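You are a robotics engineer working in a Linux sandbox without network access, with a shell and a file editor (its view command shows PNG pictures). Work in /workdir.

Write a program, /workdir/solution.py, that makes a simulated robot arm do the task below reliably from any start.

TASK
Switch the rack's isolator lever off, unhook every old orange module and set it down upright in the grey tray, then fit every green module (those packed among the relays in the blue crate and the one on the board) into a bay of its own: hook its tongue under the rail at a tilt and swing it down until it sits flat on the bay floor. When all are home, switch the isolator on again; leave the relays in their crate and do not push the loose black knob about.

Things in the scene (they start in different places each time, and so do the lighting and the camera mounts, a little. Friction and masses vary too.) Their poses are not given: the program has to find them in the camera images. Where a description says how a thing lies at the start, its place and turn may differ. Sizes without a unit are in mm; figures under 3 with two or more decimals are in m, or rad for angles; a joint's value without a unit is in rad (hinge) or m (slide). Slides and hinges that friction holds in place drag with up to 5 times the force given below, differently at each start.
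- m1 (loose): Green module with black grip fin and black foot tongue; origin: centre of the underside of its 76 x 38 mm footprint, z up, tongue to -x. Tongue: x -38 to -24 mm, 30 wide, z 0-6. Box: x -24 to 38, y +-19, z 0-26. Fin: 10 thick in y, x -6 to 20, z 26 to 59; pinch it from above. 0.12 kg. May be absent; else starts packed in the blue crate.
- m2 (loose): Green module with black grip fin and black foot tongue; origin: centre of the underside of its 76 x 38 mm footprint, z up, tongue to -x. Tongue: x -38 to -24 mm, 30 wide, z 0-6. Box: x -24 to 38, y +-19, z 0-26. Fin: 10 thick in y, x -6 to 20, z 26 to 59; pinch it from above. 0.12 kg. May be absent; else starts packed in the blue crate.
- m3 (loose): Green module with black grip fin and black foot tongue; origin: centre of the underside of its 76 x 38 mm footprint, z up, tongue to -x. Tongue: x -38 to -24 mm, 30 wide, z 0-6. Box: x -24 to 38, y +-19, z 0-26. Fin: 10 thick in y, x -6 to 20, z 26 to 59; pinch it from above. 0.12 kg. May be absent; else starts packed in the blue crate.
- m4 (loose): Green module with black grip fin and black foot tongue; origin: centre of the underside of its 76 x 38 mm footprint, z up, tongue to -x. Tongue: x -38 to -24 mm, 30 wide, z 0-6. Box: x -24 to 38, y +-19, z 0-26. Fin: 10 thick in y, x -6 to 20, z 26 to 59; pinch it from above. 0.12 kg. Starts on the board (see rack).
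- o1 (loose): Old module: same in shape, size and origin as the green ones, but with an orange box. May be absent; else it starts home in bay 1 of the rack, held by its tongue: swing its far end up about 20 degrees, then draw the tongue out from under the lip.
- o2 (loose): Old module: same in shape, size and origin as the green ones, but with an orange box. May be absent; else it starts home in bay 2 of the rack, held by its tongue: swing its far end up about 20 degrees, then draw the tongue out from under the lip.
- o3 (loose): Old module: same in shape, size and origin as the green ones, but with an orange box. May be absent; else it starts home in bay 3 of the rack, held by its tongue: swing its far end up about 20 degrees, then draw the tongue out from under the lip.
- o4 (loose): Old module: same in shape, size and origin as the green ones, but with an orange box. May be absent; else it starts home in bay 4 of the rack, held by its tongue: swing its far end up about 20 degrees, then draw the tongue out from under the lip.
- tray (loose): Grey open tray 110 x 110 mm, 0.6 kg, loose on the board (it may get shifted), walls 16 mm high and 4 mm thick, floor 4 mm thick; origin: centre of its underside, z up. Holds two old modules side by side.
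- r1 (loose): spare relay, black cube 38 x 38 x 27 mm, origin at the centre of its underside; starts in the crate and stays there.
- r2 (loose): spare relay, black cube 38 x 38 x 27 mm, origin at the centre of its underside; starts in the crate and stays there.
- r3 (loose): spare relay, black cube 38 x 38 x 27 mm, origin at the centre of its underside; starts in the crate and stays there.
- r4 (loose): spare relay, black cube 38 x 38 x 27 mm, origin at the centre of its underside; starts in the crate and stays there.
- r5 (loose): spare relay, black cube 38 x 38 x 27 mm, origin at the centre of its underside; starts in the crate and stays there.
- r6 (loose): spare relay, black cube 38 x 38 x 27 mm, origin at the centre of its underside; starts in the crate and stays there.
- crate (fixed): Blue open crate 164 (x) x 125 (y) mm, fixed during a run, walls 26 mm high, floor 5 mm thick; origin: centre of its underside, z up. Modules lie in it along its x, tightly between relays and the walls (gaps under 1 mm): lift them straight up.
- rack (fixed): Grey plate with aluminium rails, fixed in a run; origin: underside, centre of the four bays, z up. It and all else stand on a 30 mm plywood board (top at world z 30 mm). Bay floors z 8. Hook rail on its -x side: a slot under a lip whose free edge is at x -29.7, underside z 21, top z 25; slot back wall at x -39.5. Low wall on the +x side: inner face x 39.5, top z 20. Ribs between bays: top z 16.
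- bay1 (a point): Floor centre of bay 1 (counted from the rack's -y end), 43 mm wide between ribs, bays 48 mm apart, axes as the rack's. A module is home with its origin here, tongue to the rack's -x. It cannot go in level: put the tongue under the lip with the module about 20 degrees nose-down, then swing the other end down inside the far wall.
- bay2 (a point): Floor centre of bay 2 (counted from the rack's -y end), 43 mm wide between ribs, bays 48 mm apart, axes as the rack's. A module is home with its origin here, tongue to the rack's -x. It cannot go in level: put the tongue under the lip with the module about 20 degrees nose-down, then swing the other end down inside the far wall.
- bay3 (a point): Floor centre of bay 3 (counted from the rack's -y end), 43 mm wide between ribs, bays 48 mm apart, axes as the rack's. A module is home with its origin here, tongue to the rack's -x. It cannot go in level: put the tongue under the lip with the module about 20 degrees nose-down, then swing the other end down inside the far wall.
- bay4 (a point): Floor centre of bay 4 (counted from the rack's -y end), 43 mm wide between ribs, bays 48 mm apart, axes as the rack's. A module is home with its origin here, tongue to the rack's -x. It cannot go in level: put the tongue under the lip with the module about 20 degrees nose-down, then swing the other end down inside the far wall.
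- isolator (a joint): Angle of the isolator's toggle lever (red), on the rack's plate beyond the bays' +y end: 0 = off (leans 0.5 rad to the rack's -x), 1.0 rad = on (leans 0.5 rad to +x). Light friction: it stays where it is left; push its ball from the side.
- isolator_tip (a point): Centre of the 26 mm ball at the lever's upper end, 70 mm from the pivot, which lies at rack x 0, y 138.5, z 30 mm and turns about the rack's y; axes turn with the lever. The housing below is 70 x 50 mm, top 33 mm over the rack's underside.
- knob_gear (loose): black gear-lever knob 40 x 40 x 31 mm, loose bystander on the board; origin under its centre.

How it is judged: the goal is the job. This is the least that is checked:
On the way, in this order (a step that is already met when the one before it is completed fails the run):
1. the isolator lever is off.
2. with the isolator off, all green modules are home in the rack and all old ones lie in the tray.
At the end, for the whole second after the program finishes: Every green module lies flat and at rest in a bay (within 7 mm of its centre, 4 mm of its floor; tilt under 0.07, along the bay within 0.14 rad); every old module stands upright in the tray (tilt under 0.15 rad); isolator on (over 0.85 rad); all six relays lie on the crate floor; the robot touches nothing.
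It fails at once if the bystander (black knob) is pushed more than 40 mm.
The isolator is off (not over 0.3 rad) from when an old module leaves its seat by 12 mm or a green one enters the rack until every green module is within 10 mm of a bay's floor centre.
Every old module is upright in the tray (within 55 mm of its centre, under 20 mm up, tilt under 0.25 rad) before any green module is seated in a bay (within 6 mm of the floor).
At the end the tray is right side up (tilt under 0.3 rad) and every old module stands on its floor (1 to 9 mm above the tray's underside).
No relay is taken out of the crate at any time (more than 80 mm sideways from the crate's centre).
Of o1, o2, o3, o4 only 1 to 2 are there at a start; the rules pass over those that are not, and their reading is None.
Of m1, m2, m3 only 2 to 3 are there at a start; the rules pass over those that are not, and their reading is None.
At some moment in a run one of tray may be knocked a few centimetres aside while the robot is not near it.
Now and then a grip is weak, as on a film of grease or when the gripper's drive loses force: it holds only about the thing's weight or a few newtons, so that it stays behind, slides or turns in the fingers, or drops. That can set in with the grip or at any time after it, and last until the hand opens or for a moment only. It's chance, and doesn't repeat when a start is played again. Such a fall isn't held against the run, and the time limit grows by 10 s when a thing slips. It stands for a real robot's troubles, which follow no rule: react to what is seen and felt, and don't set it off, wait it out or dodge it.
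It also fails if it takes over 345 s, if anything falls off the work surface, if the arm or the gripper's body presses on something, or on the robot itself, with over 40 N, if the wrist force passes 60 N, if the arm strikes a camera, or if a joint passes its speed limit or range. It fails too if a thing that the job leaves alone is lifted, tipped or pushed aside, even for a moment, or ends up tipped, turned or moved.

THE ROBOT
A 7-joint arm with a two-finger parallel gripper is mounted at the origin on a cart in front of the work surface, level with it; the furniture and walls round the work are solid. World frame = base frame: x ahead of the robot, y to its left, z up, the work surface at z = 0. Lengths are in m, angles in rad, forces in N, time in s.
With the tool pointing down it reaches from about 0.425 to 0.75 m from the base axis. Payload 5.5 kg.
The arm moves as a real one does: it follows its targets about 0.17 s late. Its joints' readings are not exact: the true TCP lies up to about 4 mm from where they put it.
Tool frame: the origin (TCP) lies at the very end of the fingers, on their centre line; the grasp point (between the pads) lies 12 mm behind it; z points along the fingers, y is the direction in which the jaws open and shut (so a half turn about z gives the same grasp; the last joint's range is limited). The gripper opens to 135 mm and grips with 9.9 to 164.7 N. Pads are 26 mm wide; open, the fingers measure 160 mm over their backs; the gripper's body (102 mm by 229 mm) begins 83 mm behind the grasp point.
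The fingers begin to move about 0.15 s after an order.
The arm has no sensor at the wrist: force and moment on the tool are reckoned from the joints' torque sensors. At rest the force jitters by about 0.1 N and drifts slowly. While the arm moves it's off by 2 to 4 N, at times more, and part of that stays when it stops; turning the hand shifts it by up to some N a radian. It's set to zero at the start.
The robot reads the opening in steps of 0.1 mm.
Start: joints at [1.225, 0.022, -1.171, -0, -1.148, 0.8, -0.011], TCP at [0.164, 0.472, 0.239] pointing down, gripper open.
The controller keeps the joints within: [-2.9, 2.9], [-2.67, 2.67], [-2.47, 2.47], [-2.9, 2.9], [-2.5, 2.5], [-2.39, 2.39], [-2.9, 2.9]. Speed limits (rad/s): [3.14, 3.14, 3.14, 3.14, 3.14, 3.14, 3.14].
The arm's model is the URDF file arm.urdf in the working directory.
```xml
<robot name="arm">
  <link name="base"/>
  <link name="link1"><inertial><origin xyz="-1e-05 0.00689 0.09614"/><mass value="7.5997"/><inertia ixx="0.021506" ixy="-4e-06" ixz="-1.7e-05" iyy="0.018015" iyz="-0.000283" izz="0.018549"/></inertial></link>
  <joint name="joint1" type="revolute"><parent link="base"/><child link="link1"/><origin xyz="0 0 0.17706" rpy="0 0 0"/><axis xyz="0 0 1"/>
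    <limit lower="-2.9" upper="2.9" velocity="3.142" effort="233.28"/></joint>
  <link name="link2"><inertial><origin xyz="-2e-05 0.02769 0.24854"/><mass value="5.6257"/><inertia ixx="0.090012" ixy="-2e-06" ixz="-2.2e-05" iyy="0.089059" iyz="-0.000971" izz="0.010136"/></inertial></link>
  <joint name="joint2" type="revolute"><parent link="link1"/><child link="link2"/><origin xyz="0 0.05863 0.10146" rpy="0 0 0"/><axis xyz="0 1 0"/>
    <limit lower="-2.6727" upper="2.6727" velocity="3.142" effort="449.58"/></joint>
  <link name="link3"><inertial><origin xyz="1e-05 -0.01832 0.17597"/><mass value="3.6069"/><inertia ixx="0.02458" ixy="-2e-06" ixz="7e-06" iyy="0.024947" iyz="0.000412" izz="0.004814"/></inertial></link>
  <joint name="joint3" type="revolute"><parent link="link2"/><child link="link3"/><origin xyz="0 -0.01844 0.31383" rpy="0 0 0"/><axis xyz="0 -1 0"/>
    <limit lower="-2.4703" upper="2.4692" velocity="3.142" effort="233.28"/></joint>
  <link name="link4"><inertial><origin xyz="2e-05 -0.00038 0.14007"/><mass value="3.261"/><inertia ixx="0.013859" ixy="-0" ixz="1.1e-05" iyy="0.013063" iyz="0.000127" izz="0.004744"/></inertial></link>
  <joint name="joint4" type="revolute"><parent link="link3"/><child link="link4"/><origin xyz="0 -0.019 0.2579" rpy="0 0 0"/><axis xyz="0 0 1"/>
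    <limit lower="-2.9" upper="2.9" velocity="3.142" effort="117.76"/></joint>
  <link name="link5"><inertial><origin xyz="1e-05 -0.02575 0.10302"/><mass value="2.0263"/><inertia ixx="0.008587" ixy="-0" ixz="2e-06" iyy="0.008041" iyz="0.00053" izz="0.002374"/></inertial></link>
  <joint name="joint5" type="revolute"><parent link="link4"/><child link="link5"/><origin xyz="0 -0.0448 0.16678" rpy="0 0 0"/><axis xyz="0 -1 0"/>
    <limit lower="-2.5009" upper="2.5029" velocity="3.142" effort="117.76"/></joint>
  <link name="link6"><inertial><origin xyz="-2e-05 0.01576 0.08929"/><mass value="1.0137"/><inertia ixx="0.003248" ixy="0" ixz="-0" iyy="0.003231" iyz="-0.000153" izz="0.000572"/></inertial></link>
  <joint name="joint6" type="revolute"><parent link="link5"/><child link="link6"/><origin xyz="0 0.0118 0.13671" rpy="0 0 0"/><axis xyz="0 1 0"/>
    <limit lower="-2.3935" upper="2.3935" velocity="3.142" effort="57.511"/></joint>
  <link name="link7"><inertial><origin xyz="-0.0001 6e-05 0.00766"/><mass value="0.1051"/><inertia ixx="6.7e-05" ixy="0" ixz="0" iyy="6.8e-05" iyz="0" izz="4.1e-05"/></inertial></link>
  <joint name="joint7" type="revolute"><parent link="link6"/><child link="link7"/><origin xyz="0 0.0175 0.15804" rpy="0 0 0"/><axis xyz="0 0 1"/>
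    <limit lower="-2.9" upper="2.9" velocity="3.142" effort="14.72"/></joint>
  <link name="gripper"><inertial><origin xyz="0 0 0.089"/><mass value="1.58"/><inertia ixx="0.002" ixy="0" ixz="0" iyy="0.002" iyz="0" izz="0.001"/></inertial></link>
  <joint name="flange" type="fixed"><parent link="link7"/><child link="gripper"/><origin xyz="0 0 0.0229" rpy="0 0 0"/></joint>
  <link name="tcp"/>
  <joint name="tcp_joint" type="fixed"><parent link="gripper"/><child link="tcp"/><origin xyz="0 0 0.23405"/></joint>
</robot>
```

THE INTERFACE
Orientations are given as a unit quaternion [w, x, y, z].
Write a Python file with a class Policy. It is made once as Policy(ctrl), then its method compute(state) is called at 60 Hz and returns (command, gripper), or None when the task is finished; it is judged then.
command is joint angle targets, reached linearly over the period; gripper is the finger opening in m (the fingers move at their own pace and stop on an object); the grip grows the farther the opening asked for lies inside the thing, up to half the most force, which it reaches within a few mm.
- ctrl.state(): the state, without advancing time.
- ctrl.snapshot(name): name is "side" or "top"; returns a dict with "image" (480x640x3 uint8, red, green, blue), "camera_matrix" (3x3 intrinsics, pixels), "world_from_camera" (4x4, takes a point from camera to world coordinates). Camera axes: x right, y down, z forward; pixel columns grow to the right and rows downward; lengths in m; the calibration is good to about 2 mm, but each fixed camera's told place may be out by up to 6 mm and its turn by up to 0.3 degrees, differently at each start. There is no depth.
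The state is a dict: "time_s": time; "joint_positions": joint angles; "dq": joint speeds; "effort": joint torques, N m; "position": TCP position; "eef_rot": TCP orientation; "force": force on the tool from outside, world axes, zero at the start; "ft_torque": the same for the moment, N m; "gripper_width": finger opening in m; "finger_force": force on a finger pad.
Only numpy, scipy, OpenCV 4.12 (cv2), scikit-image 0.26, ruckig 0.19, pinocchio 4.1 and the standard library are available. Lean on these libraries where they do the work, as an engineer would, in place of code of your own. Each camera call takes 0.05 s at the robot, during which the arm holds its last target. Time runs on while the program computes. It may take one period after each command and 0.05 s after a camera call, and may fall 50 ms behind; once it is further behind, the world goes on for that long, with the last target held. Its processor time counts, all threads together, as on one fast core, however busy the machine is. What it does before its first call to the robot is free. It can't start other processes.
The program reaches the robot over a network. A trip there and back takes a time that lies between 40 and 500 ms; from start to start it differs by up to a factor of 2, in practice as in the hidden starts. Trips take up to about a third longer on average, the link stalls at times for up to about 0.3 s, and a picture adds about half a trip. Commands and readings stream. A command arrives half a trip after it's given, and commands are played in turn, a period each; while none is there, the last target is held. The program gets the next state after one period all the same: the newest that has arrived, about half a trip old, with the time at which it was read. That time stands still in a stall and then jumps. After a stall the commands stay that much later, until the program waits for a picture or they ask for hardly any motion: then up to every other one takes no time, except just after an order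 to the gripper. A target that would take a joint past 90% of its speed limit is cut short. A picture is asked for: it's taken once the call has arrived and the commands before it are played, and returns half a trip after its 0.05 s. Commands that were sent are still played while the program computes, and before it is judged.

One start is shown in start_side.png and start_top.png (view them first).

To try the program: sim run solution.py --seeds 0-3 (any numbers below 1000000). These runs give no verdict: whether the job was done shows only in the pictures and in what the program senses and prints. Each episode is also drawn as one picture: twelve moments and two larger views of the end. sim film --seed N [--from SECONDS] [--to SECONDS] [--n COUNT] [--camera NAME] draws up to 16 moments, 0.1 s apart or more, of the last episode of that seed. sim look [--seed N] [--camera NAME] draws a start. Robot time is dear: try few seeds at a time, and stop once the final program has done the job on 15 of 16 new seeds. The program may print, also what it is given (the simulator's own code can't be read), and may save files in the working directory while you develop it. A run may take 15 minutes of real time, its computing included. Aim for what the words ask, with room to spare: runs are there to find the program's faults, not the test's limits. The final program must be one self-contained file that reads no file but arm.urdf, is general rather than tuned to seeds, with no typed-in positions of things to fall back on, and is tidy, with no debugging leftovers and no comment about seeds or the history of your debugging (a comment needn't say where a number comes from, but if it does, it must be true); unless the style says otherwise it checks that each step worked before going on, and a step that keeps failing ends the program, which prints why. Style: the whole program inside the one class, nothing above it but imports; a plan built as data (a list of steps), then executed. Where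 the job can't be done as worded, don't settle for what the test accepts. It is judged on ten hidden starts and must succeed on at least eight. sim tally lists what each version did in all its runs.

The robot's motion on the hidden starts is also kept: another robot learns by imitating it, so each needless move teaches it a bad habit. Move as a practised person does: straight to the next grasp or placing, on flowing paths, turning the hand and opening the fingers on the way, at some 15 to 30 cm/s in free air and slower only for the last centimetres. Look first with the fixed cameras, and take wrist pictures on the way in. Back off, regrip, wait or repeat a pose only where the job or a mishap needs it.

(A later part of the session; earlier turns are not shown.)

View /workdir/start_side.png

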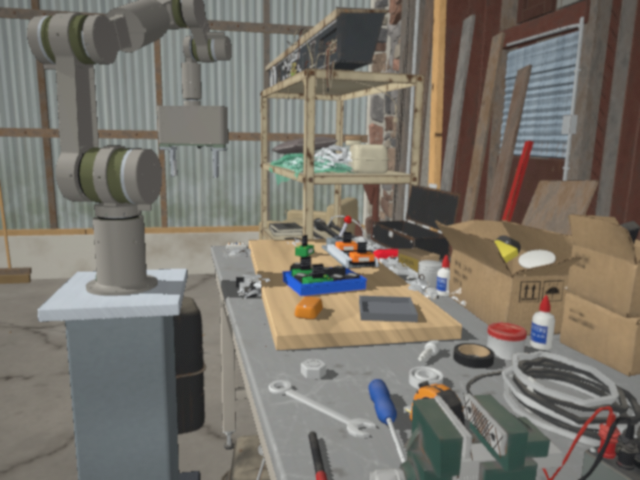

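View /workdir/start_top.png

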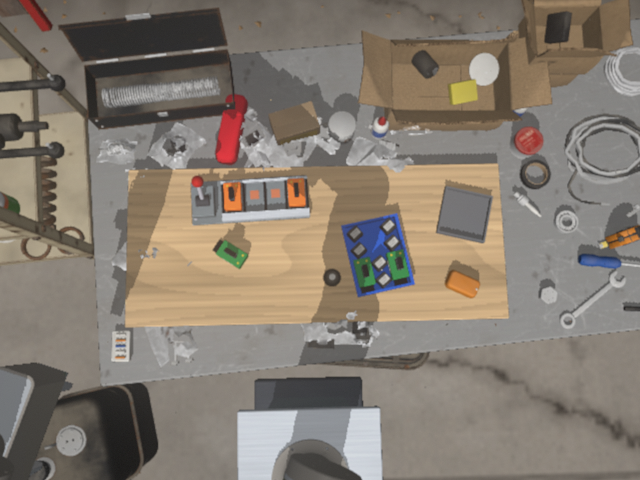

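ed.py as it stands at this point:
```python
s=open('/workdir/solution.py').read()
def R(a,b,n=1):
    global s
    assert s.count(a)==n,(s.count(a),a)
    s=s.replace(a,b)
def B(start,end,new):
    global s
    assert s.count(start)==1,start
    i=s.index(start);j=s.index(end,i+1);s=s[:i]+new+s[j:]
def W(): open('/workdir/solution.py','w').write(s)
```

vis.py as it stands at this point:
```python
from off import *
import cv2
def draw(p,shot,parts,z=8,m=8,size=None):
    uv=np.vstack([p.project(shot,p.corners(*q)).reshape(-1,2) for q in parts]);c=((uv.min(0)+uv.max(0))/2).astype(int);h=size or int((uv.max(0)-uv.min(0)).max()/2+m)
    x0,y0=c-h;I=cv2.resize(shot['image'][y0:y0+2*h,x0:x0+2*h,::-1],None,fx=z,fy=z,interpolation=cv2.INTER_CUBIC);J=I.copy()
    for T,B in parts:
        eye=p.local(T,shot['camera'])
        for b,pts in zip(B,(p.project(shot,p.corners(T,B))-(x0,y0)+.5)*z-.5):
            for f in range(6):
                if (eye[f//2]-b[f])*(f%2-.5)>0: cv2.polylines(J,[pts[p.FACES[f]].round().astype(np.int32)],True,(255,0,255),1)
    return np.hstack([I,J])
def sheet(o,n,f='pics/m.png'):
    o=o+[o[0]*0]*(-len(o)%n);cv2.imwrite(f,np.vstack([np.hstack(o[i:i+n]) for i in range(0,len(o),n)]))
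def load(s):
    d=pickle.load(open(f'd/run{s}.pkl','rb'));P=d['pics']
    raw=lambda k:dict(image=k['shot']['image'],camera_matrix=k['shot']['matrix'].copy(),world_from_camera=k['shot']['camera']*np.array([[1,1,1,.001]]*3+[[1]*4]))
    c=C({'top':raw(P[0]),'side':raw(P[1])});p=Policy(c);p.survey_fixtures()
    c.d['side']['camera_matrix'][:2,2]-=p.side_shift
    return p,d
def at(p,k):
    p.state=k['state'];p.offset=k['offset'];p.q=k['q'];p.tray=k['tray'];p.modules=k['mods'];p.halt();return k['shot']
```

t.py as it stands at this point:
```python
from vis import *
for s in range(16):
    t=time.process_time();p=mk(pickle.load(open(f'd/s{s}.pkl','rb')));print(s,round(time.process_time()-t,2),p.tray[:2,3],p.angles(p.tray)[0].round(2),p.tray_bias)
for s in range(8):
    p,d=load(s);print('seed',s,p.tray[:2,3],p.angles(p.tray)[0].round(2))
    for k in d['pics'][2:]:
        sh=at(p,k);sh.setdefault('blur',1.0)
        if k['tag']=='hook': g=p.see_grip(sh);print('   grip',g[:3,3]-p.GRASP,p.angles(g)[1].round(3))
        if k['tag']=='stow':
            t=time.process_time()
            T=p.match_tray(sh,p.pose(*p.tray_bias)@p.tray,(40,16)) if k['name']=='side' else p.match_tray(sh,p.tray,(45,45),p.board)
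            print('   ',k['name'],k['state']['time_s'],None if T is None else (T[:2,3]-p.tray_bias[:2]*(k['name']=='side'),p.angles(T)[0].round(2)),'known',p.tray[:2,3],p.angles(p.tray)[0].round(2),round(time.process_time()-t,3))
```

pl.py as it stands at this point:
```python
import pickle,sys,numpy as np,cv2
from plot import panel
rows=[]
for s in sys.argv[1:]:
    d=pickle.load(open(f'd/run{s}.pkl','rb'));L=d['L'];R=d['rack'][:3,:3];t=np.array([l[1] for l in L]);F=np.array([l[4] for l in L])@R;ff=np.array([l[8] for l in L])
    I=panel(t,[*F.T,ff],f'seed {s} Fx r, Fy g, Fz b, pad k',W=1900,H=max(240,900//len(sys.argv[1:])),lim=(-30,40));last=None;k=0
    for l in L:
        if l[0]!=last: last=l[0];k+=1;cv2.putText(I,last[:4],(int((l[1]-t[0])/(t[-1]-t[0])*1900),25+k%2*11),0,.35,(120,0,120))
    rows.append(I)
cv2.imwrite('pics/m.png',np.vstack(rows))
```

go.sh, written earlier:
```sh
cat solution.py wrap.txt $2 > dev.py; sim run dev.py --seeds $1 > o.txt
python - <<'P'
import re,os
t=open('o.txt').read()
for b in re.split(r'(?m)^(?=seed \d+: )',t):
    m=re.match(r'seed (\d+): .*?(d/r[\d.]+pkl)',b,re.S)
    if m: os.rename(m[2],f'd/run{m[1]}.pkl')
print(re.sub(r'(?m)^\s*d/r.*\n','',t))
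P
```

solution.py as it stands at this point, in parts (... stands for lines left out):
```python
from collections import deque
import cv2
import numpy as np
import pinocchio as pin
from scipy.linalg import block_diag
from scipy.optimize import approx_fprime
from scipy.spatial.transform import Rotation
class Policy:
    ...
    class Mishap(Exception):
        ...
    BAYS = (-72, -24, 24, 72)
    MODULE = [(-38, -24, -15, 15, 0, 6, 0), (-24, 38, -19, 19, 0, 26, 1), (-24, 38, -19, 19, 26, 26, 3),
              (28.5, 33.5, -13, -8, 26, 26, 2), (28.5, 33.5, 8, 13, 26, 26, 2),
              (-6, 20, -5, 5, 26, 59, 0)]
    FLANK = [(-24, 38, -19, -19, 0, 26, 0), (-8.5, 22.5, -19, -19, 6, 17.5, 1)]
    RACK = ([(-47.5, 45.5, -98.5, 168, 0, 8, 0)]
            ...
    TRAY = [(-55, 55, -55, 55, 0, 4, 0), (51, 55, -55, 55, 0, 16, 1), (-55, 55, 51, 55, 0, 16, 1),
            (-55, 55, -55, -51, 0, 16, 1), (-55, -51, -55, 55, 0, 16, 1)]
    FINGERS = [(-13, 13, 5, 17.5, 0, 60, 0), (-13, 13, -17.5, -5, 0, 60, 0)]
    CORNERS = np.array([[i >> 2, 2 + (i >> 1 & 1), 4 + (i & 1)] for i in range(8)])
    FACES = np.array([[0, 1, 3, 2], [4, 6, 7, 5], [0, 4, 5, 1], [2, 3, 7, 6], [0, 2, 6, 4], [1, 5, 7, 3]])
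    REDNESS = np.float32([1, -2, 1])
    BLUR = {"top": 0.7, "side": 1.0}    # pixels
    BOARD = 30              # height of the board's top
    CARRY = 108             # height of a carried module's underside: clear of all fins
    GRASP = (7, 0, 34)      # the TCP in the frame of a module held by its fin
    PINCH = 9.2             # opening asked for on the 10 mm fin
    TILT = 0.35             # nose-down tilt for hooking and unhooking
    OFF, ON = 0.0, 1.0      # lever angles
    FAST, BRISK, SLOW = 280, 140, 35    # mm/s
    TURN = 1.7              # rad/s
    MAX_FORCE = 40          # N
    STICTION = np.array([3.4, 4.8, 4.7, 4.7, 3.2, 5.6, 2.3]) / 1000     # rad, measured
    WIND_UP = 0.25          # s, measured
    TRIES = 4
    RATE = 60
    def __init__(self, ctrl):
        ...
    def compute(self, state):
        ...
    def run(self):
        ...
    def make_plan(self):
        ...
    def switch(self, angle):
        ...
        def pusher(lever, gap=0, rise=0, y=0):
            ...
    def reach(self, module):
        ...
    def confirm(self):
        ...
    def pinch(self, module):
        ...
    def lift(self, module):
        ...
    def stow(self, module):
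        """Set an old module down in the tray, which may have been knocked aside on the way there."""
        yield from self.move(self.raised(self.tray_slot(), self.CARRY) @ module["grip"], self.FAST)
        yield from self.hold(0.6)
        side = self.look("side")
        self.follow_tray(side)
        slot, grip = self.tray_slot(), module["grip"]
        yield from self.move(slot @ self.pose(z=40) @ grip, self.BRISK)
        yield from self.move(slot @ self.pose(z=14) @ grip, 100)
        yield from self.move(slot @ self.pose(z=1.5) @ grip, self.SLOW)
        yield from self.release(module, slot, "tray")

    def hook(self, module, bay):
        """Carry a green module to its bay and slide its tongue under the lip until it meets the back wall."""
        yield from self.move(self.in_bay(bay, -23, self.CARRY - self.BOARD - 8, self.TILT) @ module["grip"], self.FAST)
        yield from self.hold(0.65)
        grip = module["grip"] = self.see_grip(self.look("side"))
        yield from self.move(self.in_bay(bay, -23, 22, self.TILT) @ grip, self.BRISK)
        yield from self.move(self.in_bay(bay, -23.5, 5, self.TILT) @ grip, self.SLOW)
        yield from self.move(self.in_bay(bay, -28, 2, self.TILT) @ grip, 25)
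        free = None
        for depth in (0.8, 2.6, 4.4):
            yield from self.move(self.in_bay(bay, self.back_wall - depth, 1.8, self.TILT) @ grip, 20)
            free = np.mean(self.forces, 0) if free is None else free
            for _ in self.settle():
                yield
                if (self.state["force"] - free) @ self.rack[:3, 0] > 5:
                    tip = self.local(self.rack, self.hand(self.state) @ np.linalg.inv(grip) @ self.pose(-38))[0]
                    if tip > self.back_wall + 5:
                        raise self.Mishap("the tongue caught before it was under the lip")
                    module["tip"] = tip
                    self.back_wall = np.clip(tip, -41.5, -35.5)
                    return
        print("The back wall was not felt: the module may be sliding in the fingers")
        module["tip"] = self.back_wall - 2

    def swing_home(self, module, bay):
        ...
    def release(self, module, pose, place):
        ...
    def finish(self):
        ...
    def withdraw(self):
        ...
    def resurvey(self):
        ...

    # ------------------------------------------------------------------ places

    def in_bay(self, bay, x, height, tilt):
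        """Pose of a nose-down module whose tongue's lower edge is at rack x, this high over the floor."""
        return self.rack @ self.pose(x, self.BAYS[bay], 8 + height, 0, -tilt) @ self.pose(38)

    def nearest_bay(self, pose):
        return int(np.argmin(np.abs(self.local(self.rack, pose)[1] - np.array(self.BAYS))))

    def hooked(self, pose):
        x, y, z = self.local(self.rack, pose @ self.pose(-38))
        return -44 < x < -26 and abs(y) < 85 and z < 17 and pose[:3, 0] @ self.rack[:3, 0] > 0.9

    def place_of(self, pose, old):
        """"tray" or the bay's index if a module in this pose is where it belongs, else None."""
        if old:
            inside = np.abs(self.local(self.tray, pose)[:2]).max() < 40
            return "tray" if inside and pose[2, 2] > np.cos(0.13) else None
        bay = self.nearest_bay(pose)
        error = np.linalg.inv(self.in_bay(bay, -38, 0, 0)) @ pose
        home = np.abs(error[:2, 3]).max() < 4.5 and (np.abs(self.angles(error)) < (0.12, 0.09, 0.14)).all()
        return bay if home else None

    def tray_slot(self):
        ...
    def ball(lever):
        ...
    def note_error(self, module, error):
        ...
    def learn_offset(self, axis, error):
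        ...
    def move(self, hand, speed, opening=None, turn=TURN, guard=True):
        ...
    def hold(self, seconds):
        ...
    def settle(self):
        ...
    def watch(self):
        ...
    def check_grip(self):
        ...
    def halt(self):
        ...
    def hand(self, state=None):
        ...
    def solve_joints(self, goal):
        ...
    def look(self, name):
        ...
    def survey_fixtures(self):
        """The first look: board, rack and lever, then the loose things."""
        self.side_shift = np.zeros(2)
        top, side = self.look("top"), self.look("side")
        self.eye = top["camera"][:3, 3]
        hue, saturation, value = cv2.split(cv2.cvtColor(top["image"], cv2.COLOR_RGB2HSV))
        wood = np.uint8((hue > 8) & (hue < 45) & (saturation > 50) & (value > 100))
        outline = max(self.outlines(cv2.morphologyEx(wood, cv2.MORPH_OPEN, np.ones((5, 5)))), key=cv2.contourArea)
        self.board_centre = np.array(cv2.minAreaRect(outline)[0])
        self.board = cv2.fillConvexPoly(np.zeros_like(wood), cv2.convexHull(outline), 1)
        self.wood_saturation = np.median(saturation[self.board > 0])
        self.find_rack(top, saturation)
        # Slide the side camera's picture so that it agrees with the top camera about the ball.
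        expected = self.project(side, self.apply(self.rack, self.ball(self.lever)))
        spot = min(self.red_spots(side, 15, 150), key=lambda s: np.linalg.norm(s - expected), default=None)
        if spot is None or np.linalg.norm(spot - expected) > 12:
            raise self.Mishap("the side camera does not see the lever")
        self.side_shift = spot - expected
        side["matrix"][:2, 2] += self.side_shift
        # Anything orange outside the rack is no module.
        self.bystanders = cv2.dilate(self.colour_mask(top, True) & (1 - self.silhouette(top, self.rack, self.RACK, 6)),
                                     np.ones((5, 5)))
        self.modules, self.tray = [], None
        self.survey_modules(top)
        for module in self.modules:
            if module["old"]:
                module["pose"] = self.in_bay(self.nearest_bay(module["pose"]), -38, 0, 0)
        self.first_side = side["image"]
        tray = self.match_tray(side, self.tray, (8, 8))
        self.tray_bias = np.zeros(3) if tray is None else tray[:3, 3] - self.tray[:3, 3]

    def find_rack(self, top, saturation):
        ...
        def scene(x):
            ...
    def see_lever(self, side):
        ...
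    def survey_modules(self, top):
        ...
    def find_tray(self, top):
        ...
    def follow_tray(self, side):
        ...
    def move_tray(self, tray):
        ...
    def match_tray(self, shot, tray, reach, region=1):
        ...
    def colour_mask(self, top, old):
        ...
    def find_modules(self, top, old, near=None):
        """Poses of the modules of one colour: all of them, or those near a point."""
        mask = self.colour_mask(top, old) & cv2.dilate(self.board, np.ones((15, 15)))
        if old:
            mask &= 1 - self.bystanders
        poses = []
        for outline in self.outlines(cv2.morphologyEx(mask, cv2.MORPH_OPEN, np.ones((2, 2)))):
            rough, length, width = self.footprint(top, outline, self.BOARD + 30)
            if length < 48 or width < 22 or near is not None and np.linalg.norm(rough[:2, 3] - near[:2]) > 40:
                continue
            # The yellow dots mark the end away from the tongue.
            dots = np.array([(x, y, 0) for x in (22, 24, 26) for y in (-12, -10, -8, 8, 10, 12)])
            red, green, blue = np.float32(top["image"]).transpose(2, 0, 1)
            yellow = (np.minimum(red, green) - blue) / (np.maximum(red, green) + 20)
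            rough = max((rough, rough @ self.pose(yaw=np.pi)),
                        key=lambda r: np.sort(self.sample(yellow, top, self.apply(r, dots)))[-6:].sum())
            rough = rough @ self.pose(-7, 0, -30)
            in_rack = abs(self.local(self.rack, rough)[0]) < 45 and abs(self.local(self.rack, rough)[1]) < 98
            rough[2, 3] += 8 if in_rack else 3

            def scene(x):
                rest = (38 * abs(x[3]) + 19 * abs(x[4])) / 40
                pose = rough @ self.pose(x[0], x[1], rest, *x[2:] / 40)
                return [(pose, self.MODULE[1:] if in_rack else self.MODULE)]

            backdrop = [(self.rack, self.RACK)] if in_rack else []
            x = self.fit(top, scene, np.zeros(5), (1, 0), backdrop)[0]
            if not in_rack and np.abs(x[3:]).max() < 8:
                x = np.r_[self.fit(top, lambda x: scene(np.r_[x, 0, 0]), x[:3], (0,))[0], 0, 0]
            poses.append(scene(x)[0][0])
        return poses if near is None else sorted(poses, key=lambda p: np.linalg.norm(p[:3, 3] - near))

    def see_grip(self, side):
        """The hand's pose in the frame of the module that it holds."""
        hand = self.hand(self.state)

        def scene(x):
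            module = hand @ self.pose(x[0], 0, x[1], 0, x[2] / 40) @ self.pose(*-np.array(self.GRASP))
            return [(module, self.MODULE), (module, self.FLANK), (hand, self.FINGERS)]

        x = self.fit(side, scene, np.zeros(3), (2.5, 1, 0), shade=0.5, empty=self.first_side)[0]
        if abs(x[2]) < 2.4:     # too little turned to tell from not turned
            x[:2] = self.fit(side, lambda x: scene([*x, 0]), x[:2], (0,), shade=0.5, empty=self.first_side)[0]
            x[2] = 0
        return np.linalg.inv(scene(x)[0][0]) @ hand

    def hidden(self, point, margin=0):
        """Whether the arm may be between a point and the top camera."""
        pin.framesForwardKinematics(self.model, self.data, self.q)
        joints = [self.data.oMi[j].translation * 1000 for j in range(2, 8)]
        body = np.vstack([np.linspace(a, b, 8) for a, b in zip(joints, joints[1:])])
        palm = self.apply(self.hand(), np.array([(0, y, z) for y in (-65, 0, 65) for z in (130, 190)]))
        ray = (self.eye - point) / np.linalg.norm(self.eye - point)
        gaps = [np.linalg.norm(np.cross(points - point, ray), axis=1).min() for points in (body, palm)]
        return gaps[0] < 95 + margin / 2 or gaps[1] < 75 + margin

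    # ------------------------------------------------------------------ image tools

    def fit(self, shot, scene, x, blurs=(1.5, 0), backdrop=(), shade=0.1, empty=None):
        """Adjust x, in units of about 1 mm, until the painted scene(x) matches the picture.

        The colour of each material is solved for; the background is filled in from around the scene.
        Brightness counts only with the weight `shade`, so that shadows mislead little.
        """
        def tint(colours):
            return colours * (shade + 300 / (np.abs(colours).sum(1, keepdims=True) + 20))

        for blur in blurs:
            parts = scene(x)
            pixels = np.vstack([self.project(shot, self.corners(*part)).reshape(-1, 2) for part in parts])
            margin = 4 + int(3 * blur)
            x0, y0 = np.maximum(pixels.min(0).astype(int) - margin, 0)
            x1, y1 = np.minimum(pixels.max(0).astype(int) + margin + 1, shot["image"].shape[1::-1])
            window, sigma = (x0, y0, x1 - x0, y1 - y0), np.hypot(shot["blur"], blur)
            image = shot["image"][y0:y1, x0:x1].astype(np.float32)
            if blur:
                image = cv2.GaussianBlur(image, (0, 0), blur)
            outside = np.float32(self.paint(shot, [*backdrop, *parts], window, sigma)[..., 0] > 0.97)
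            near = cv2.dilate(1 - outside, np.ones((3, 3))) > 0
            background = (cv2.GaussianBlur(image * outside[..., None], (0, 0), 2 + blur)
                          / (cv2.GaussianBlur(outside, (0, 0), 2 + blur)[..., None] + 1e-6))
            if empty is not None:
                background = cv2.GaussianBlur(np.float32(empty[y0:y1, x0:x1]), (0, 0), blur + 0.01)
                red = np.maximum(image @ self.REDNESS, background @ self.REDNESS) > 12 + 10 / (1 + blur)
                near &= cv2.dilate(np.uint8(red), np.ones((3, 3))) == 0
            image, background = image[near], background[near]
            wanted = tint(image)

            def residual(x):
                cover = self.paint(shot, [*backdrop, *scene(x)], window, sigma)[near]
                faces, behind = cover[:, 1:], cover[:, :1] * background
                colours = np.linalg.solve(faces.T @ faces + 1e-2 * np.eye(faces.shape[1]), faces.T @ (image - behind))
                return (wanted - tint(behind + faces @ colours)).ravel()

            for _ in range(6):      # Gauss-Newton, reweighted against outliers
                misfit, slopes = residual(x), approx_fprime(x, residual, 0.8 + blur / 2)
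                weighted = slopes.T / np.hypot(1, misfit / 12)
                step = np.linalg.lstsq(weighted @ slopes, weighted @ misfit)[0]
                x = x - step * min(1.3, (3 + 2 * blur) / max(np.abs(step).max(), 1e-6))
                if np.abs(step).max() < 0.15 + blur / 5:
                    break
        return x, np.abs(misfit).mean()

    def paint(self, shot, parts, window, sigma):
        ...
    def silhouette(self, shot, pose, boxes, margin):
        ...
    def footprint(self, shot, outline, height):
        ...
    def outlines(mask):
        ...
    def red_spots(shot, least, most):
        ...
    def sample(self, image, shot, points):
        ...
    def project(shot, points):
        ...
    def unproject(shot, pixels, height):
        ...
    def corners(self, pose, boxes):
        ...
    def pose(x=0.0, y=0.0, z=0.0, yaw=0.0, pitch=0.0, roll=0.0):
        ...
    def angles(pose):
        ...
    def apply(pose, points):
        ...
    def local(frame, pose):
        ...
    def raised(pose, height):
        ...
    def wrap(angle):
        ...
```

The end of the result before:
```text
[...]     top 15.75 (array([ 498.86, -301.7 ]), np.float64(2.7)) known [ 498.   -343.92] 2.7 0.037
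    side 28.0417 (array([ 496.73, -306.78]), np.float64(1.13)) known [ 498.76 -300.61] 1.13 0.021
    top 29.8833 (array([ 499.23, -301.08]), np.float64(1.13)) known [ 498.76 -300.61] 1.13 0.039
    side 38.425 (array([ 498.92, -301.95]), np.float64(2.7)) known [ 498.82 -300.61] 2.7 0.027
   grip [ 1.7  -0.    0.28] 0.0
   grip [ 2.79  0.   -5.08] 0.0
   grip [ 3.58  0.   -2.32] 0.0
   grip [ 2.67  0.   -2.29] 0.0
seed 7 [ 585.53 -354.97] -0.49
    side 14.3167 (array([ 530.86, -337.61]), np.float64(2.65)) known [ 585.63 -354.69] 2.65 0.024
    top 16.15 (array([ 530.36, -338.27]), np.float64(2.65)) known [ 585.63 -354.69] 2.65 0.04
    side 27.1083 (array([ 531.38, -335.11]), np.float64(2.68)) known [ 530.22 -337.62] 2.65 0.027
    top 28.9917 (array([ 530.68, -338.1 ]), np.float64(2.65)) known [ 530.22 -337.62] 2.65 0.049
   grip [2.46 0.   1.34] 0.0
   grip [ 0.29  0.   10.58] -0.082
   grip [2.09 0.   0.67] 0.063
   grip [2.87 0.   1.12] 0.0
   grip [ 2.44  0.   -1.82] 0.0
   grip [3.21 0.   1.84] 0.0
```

```bash
cd /workdir; python - <<'E'
from ed import *
R('''        slot, grip = self.tray_slot(), module["grip"]
''','''        side["camera"][:3, 3] -= self.tray_bias
        slot, grip = self.tray_slot(), self.see_grip(side, True)
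        shift = np.linalg.inv(module["grip"]) @ grip
        if abs(shift[0, 3]) < 6 and abs(shift[2, 3]) < 3 and shift[2, 2] > np.cos(0.12):
            grip = module["grip"]
        yield from self.move(self.raised(slot, self.CARRY) @ grip, self.BRISK)
''')
R('self.see_grip(self.look("side"))','self.see_grip(self.look("side"), False)')
B("    def see_grip","    def hidden",'''    def see_grip(self, side, old):
        """The hand's pose in the frame of the module that it holds."""
        hand = self.hand(self.state)
        red = np.maximum(side["image"] @ self.REDNESS, self.first_side @ self.REDNESS) > (255 if old else 20)
        options = {"shade": 0.5, "empty": self.first_side, "skip": cv2.dilate(np.uint8(red), np.ones((3, 3)))}

        def scene(x):
            module = hand @ self.pose(x[0], 0, x[1], 0, x[2] / 40) @ self.pose(*-np.array(self.GRASP))
            return [(module, self.MODULE), (module, self.FLANK), (hand, self.FINGERS)]

        x = self.fit(side, scene, np.zeros(3), (2.5, 1, 0), **options)[0]
        if abs(x[2]) < 3.2:     # too little turned to tell from not turned
            x = [*self.fit(side, lambda x: scene([*x, 0]), x[:2], (0,), **options)[0], 0]
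        return np.linalg.inv(scene(x)[0][0]) @ hand

''')
R("empty=None):","empty=None, skip=None):")
R('''                red = np.maximum(image @ self.REDNESS, background @ self.REDNESS) > 12 + 10 / (1 + blur)
                near &= cv2.dilate(np.uint8(red), np.ones((3, 3))) == 0
''','''                near &= cv2.dilate(skip[y0:y1, x0:x1], np.ones((1 + 2 * int(blur),) * 2)) == 0
''')
B("            rough = rough @ self.pose(-7, 0, -30)","        return poses if near",'''            rough = self.raised(rough @ self.pose(-7), self.BOARD + self.floor_at(rough))
            in_rack = self.over(self.rack, self.RACK[0], rough)
            boxes, backdrop = (self.MODULE[1:], [(self.rack, self.RACK)]) if in_rack else (self.MODULE, [])

            def scene(x):
                rest = (38 * abs(x[3]) + 19 * abs(x[4])) / 40
                return [(rough @ self.pose(x[0], x[1], rest, *np.divide(x[2:], 40)), boxes)]

            x, flat_misfit = self.fit(top, lambda x: scene([*x, 0, 0]), np.zeros(3), (1, 0), backdrop)
            x = np.r_[x, 0, 0]
            if self.modules:
                tilted, misfit = self.fit(top, scene, x, (1, 0), backdrop)
                if in_rack or misfit < 0.85 * flat_misfit:
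                    x = tilted
            poses.append(scene(x)[0][0])
''')
R('''    def nearest_bay(''','''    def over(self, frame, box, pose):
        x, y, _ = self.local(frame, pose)
        return box[0] < x < box[1] and box[2] < y < box[3]

    def floor_at(self, pose):
        """Height over the board of the floor under a pose."""
        floors = ((self.rack, self.RACK[0]), (self.tray, self.TRAY[0]), (self.crate, self.CRATE[0]))
        return max((box[5] for frame, box in floors if self.over(frame, box, pose)), default=0)

    def nearest_bay(''')
R("    FINGERS = ","    CRATE = [(-82, 82, -62.5, 62.5, 0, 5, 0)]\n    FINGERS = ")
R("        self.find_rack(top, saturation)\n",'''        blue = np.uint8((hue > 100) & (hue < 125) & (saturation > 100)) & self.board
        outline = cv2.convexHull(cv2.findNonZero(cv2.morphologyEx(blue, cv2.MORPH_OPEN, np.ones((2, 2)))))
        self.crate = self.raised(self.footprint(top, outline, self.BOARD + 22)[0], self.BOARD)
        self.find_rack(top, saturation)
''')
W()
s=open('wrap.txt').read()
i=s.index("    def see_tray_shift");j=s.index("    def place_of")
s=s[:i]+"    def swing_home(s,m,b):\n        print('  tip',round(m['tip'],1)); return (yield from super().swing_home(m,b))\n"+s[j:]
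s=s.replace("        if s.tag!='start':","        if s.tag=='confirm' or s.tag=='resurvey' and r is None:")
open('wrap.txt','w').write(s)
E
cat > t.py <<'E'
from vis import *
for s in range(8):
    p,d=load(s);print('seed',s,p.footprint,) if 0 else print('seed',s,[p.local(p.crate,m['pose']).round(1) for m in p.modules if not m['old']],p.angles(p.crate)[0].round(2))
    for k in d['pics'][2:]:
        sh=at(p,k);sh.setdefault('blur',1.0)
        if k['tag']=='stow' and k['name']=='side':
            sh['camera'][:3,3]-=p.tray_bias;g=p.see_grip(sh,True);print('   grip',g[:3,3]-p.GRASP,p.angles(g)[1].round(3))
E
OMP_NUM_THREADS=1 python t.py; bash go.sh 2-5; python pl.py 2 3 4 5
```

View /workdir/pics/m.png

```text
seed 0 [array([-31.8, 319.2,   0. ]), array([-36.4,  41. ,   5. ]), array([-36.1, -35.3,   5. ]), array([41.5,  2.6,  5. ])] 0.09
   grip [-0.68  0.   -0.51] 0.0
seed 1 [array([ 112.3, -251.6,    0. ]), array([36.2, 36.8,  5. ]), array([-41.4,  -1.1,   5. ])] 3.11
   grip [-1.53  0.   -0.92] -0.0
seed 2 [array([ 111.8, -343.1,    0. ]), array([36.9, 34.6,  5. ]), array([-41.2,  -3.1,   5. ])] 2.96
   grip [-2.96 -0.    0.95] -0.0
seed 3 [array([ 117.4, -254.6,    0. ]), array([36.5, 35.9,  5. ]), array([ 36.6, -40.9,   5. ]), array([-41.1,  -2.8,   5. ])] 3.0
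   grip [-1.94  0.    1.88] -0.101
seed 4 [array([ 101. , -191.7,    0. ]), array([36.5, 35.4,  5. ]), array([ 36.5, -40.7,   5. ])] 3.01
   grip [0.06 0.   0.17] -0.0
   grip [-1.23  0.    0.65] -0.0
seed 5 [array([  73.6, -156.7,    0. ]), array([36.6, 35.5,  5. ]), array([ 36.7, -40.5,   5. ]), array([-41. ,  -2.4,   5. ])] 2.96
   grip [-0.3   0.   -2.17] -0.0
seed 6 [array([36.7, 35.8,  5. ]), array([ 36.7, -40.7,   5. ]), array([  30.5, -140.5,    0. ]), array([-40.6,  -2.5,   5. ])] 3.08
   grip [-4.53 -0.   -1.08] 0.0
   grip [-3.64  0.    0.52] 0.0
   grip [-1.3   0.    1.06] -0.0
seed 7 [array([-113.6,  234.1,    0. ]), array([-36.3,  40.5,   5. ]), array([-36. , -36.3,   5. ])] 0.13
   grip [-2.7   0.   -1.43] -0.0
   grip [-2.8   0.   -0.65] 0.0
seed 2: ran (55.85 s, 0.57 s of it while the program computed)
  peaks (forces smoothed over 0.04 s; joint_speed as a share of its limit): {'wrist_N': 14.86, 'joint_speed': 0.5}
  printed:
      offset axis 0: -6.2
      felt [-0.5 -3.1] at [586.  51.]
      offset axis 1: -3.2
      13.8 grip [-2.5  0.  -2.1] 0.0
      19.4 place True tray [-1.3 -0.7  4. ] [ 0.01 -0.    0.  ]
      felt [-0.1  0. ] at [414. 196.]
      23.0 grip [ 1.   0.  -2.6] 0.0
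      tip -40.1
      30.5 place False 3 [-1.4  1.7  2.1] [ 0.   -0.04  0.02]
      felt [0.  0.2] at [ 505. -166.]
      34.3 grip [ 1.2 -0.  -1.7] 0.0
      tip -39.6
      41.3 place False 2 [-1.2  1.6  2.5] [-0.   -0.05  0.04]
      felt [0.  0.2] at [ 422. -189.]
      44.9 grip [ 0.6  0.  -0.7] 0.0
      tip -39.8
      51.3 place False 0 [-1.8 -0.2  0.5] [ 0.01 -0.01  0.01]
      offset axis 0: 10.6
    Done: the green modules are home, the old ones in the tray, the isolator is on
seed 3: ran (68.43 s, 0.51 s of it while the program computed)
  peaks (forces smoothed over 0.04 s; joint_speed as a share of its limit): {'wrist_N': 18.51, 'joint_speed': 0.41}
  printed:
      offset axis 0: -1.2
      felt [-0.1  3.2] at [613.  33.]
      offset axis 1: 3.2
      14.4 grip [-4.2  0.   0.2] 0.0
      19.7 place True tray [ 0.1 -2.7  4. ] [ 0.01 -0.    0.  ]
      felt [-0.1  0.5] at [472. 162.]
      23.2 grip [ 1.1  0.  -1.3] 0.0
      tip -40.2
      31.0 place False 3 [-1.7  0.7  1.2] [ 0.01 -0.02  0.02]
      felt [0.1 0.8] at [522. -61.]
      34.6 grip [ 2.   0.  -0.8] -0.0
      tip -40.0
      41.5 place False 2 [-1.7  0.9  1.4] [ 0.01 -0.02  0.03]
      felt [0. 0.] at [ 594. -109.]
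      45.1 grip [ 2.5  0.  -0.6] 0.0
      tip -39.9
      52.3 place False 1 [-1.5  0.   1.5] [ 0.   -0.03  0.02]
      felt [0.1 0.5] at [ 512. -136.]
      55.9 grip [ 1.8  0.  -1. ] -0.0
      tip -40.2
      63.7 place False 0 [-1.5 -1.4  0.6] [ 0.02 -0.01 -0.01]
      offset axis 0: 4.2
    Done: the green modules are home, the old ones in the tray, the isolator is on
seed 4: ran (67.62 s, 0.73 s of it while the program computed)
  peaks (forces smoothed over 0.04 s; joint_speed as a share of its limit): {'wrist_N': 13.02, 'joint_speed': 0.65}
  printed:
      offset axis 0: 3.8
      felt [-0.2 -0.8] at [574. 174.]
      offset axis 1: -0.9
      14.0 grip [-0.1  0.  -0.1] 0.0
      19.0 place True tray [ -2.9 -22.9   4. ] [-0.01  0.    0.  ]
      felt [0.  0.1] at [566. 126.]
      24.6 grip [-0.3 -0.  -0.7] 0.0
      29.6 place True tray [-3.1 24.1  4. ] [-0.02  0.    0.  ]
      felt [-0.2 -0.7] at [415. 102.]
      33.2 grip [-0.  -0.   0.3] 0.0
    The back wall was not felt: the module may be sliding in the fingers
      tip -40.5
      42.3 place False 3 [-2.2  0.1  0.7] [0.01 0.01 0.03]
      felt [-0.1 -0.5] at [458. -57.]
      46.1 grip [-0.9  0.  -0.2] 0.0
      tip -37.8
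      53.3 place False 2 [-1.9  0.8  0.9] [ 0.   -0.01  0.03]
      felt [-0.1 -0.8] at [ 448. -132.]
      57.1 grip [-3.3  0.  -0.4] 0.0
      tip -35.9
      63.1 place False 0 [-1.4  0.7  1.2] [ 0.   -0.02  0.02]
      offset axis 0: 4.4
    Done: the green modules are home, the old ones in the tray, the isolator is on
seed 5: ran (67.38 s, 0.53 s of it while the program computed)
  peaks (forces smoothed over 0.04 s; joint_speed as a share of its limit): {'wrist_N': 11.33, 'joint_speed': 0.78}
  printed:
      offset axis 0: -1.0
      felt [-0.1 -0.7] at [585.  86.]
      offset axis 1: -0.7
      13.9 grip [-0.3  0.  -2.1] 0.0
      18.8 place True tray [-2.3  1.5  4. ] [-0.  0.  0.]
      felt [0. 0.] at [455.   1.]
      23.2 grip [ 3.1  0.  -0.7] 0.0
      tip -41.4
      31.2 place False 3 [-2.   0.3  1.3] [ 0.01 -0.02  0.03]
      felt [0.  0.1] at [ 470. -120.]
      35.1 grip [-1.1  0.  -1.4] 0.0
      tip -39.1
      42.1 place False 2 [-1.9  0.2  1.6] [ 0.   -0.03  0.03]
      felt [0.  0.1] at [ 539. -171.]
      45.7 grip [0.1 0.  0.8] 0.0
      tip -38.0
      52.5 place False 1 [-1.9  1.5  1.8] [-0.01 -0.03  0.04]
      56.2 grip [ 0.1 -0.  -0.1] 0.0
      tip -39.0
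      62.9 place False 0 [-1.4  0.1  1.9] [-0.01 -0.05  0.  ]
      offset axis 0: 4.0
    Done: the green modules are home, the old ones in the tray, the isolator is on
seed 2 drawn, picture: /workdir/pics/film_39_2.png
seed 3 drawn, picture: /workdir/pics/film_39_3.png
seed 4 drawn, picture: /workdir/pics/film_39_4.png
seed 5 drawn, picture: /workdir/pics/film_39_5.png
4 run
```

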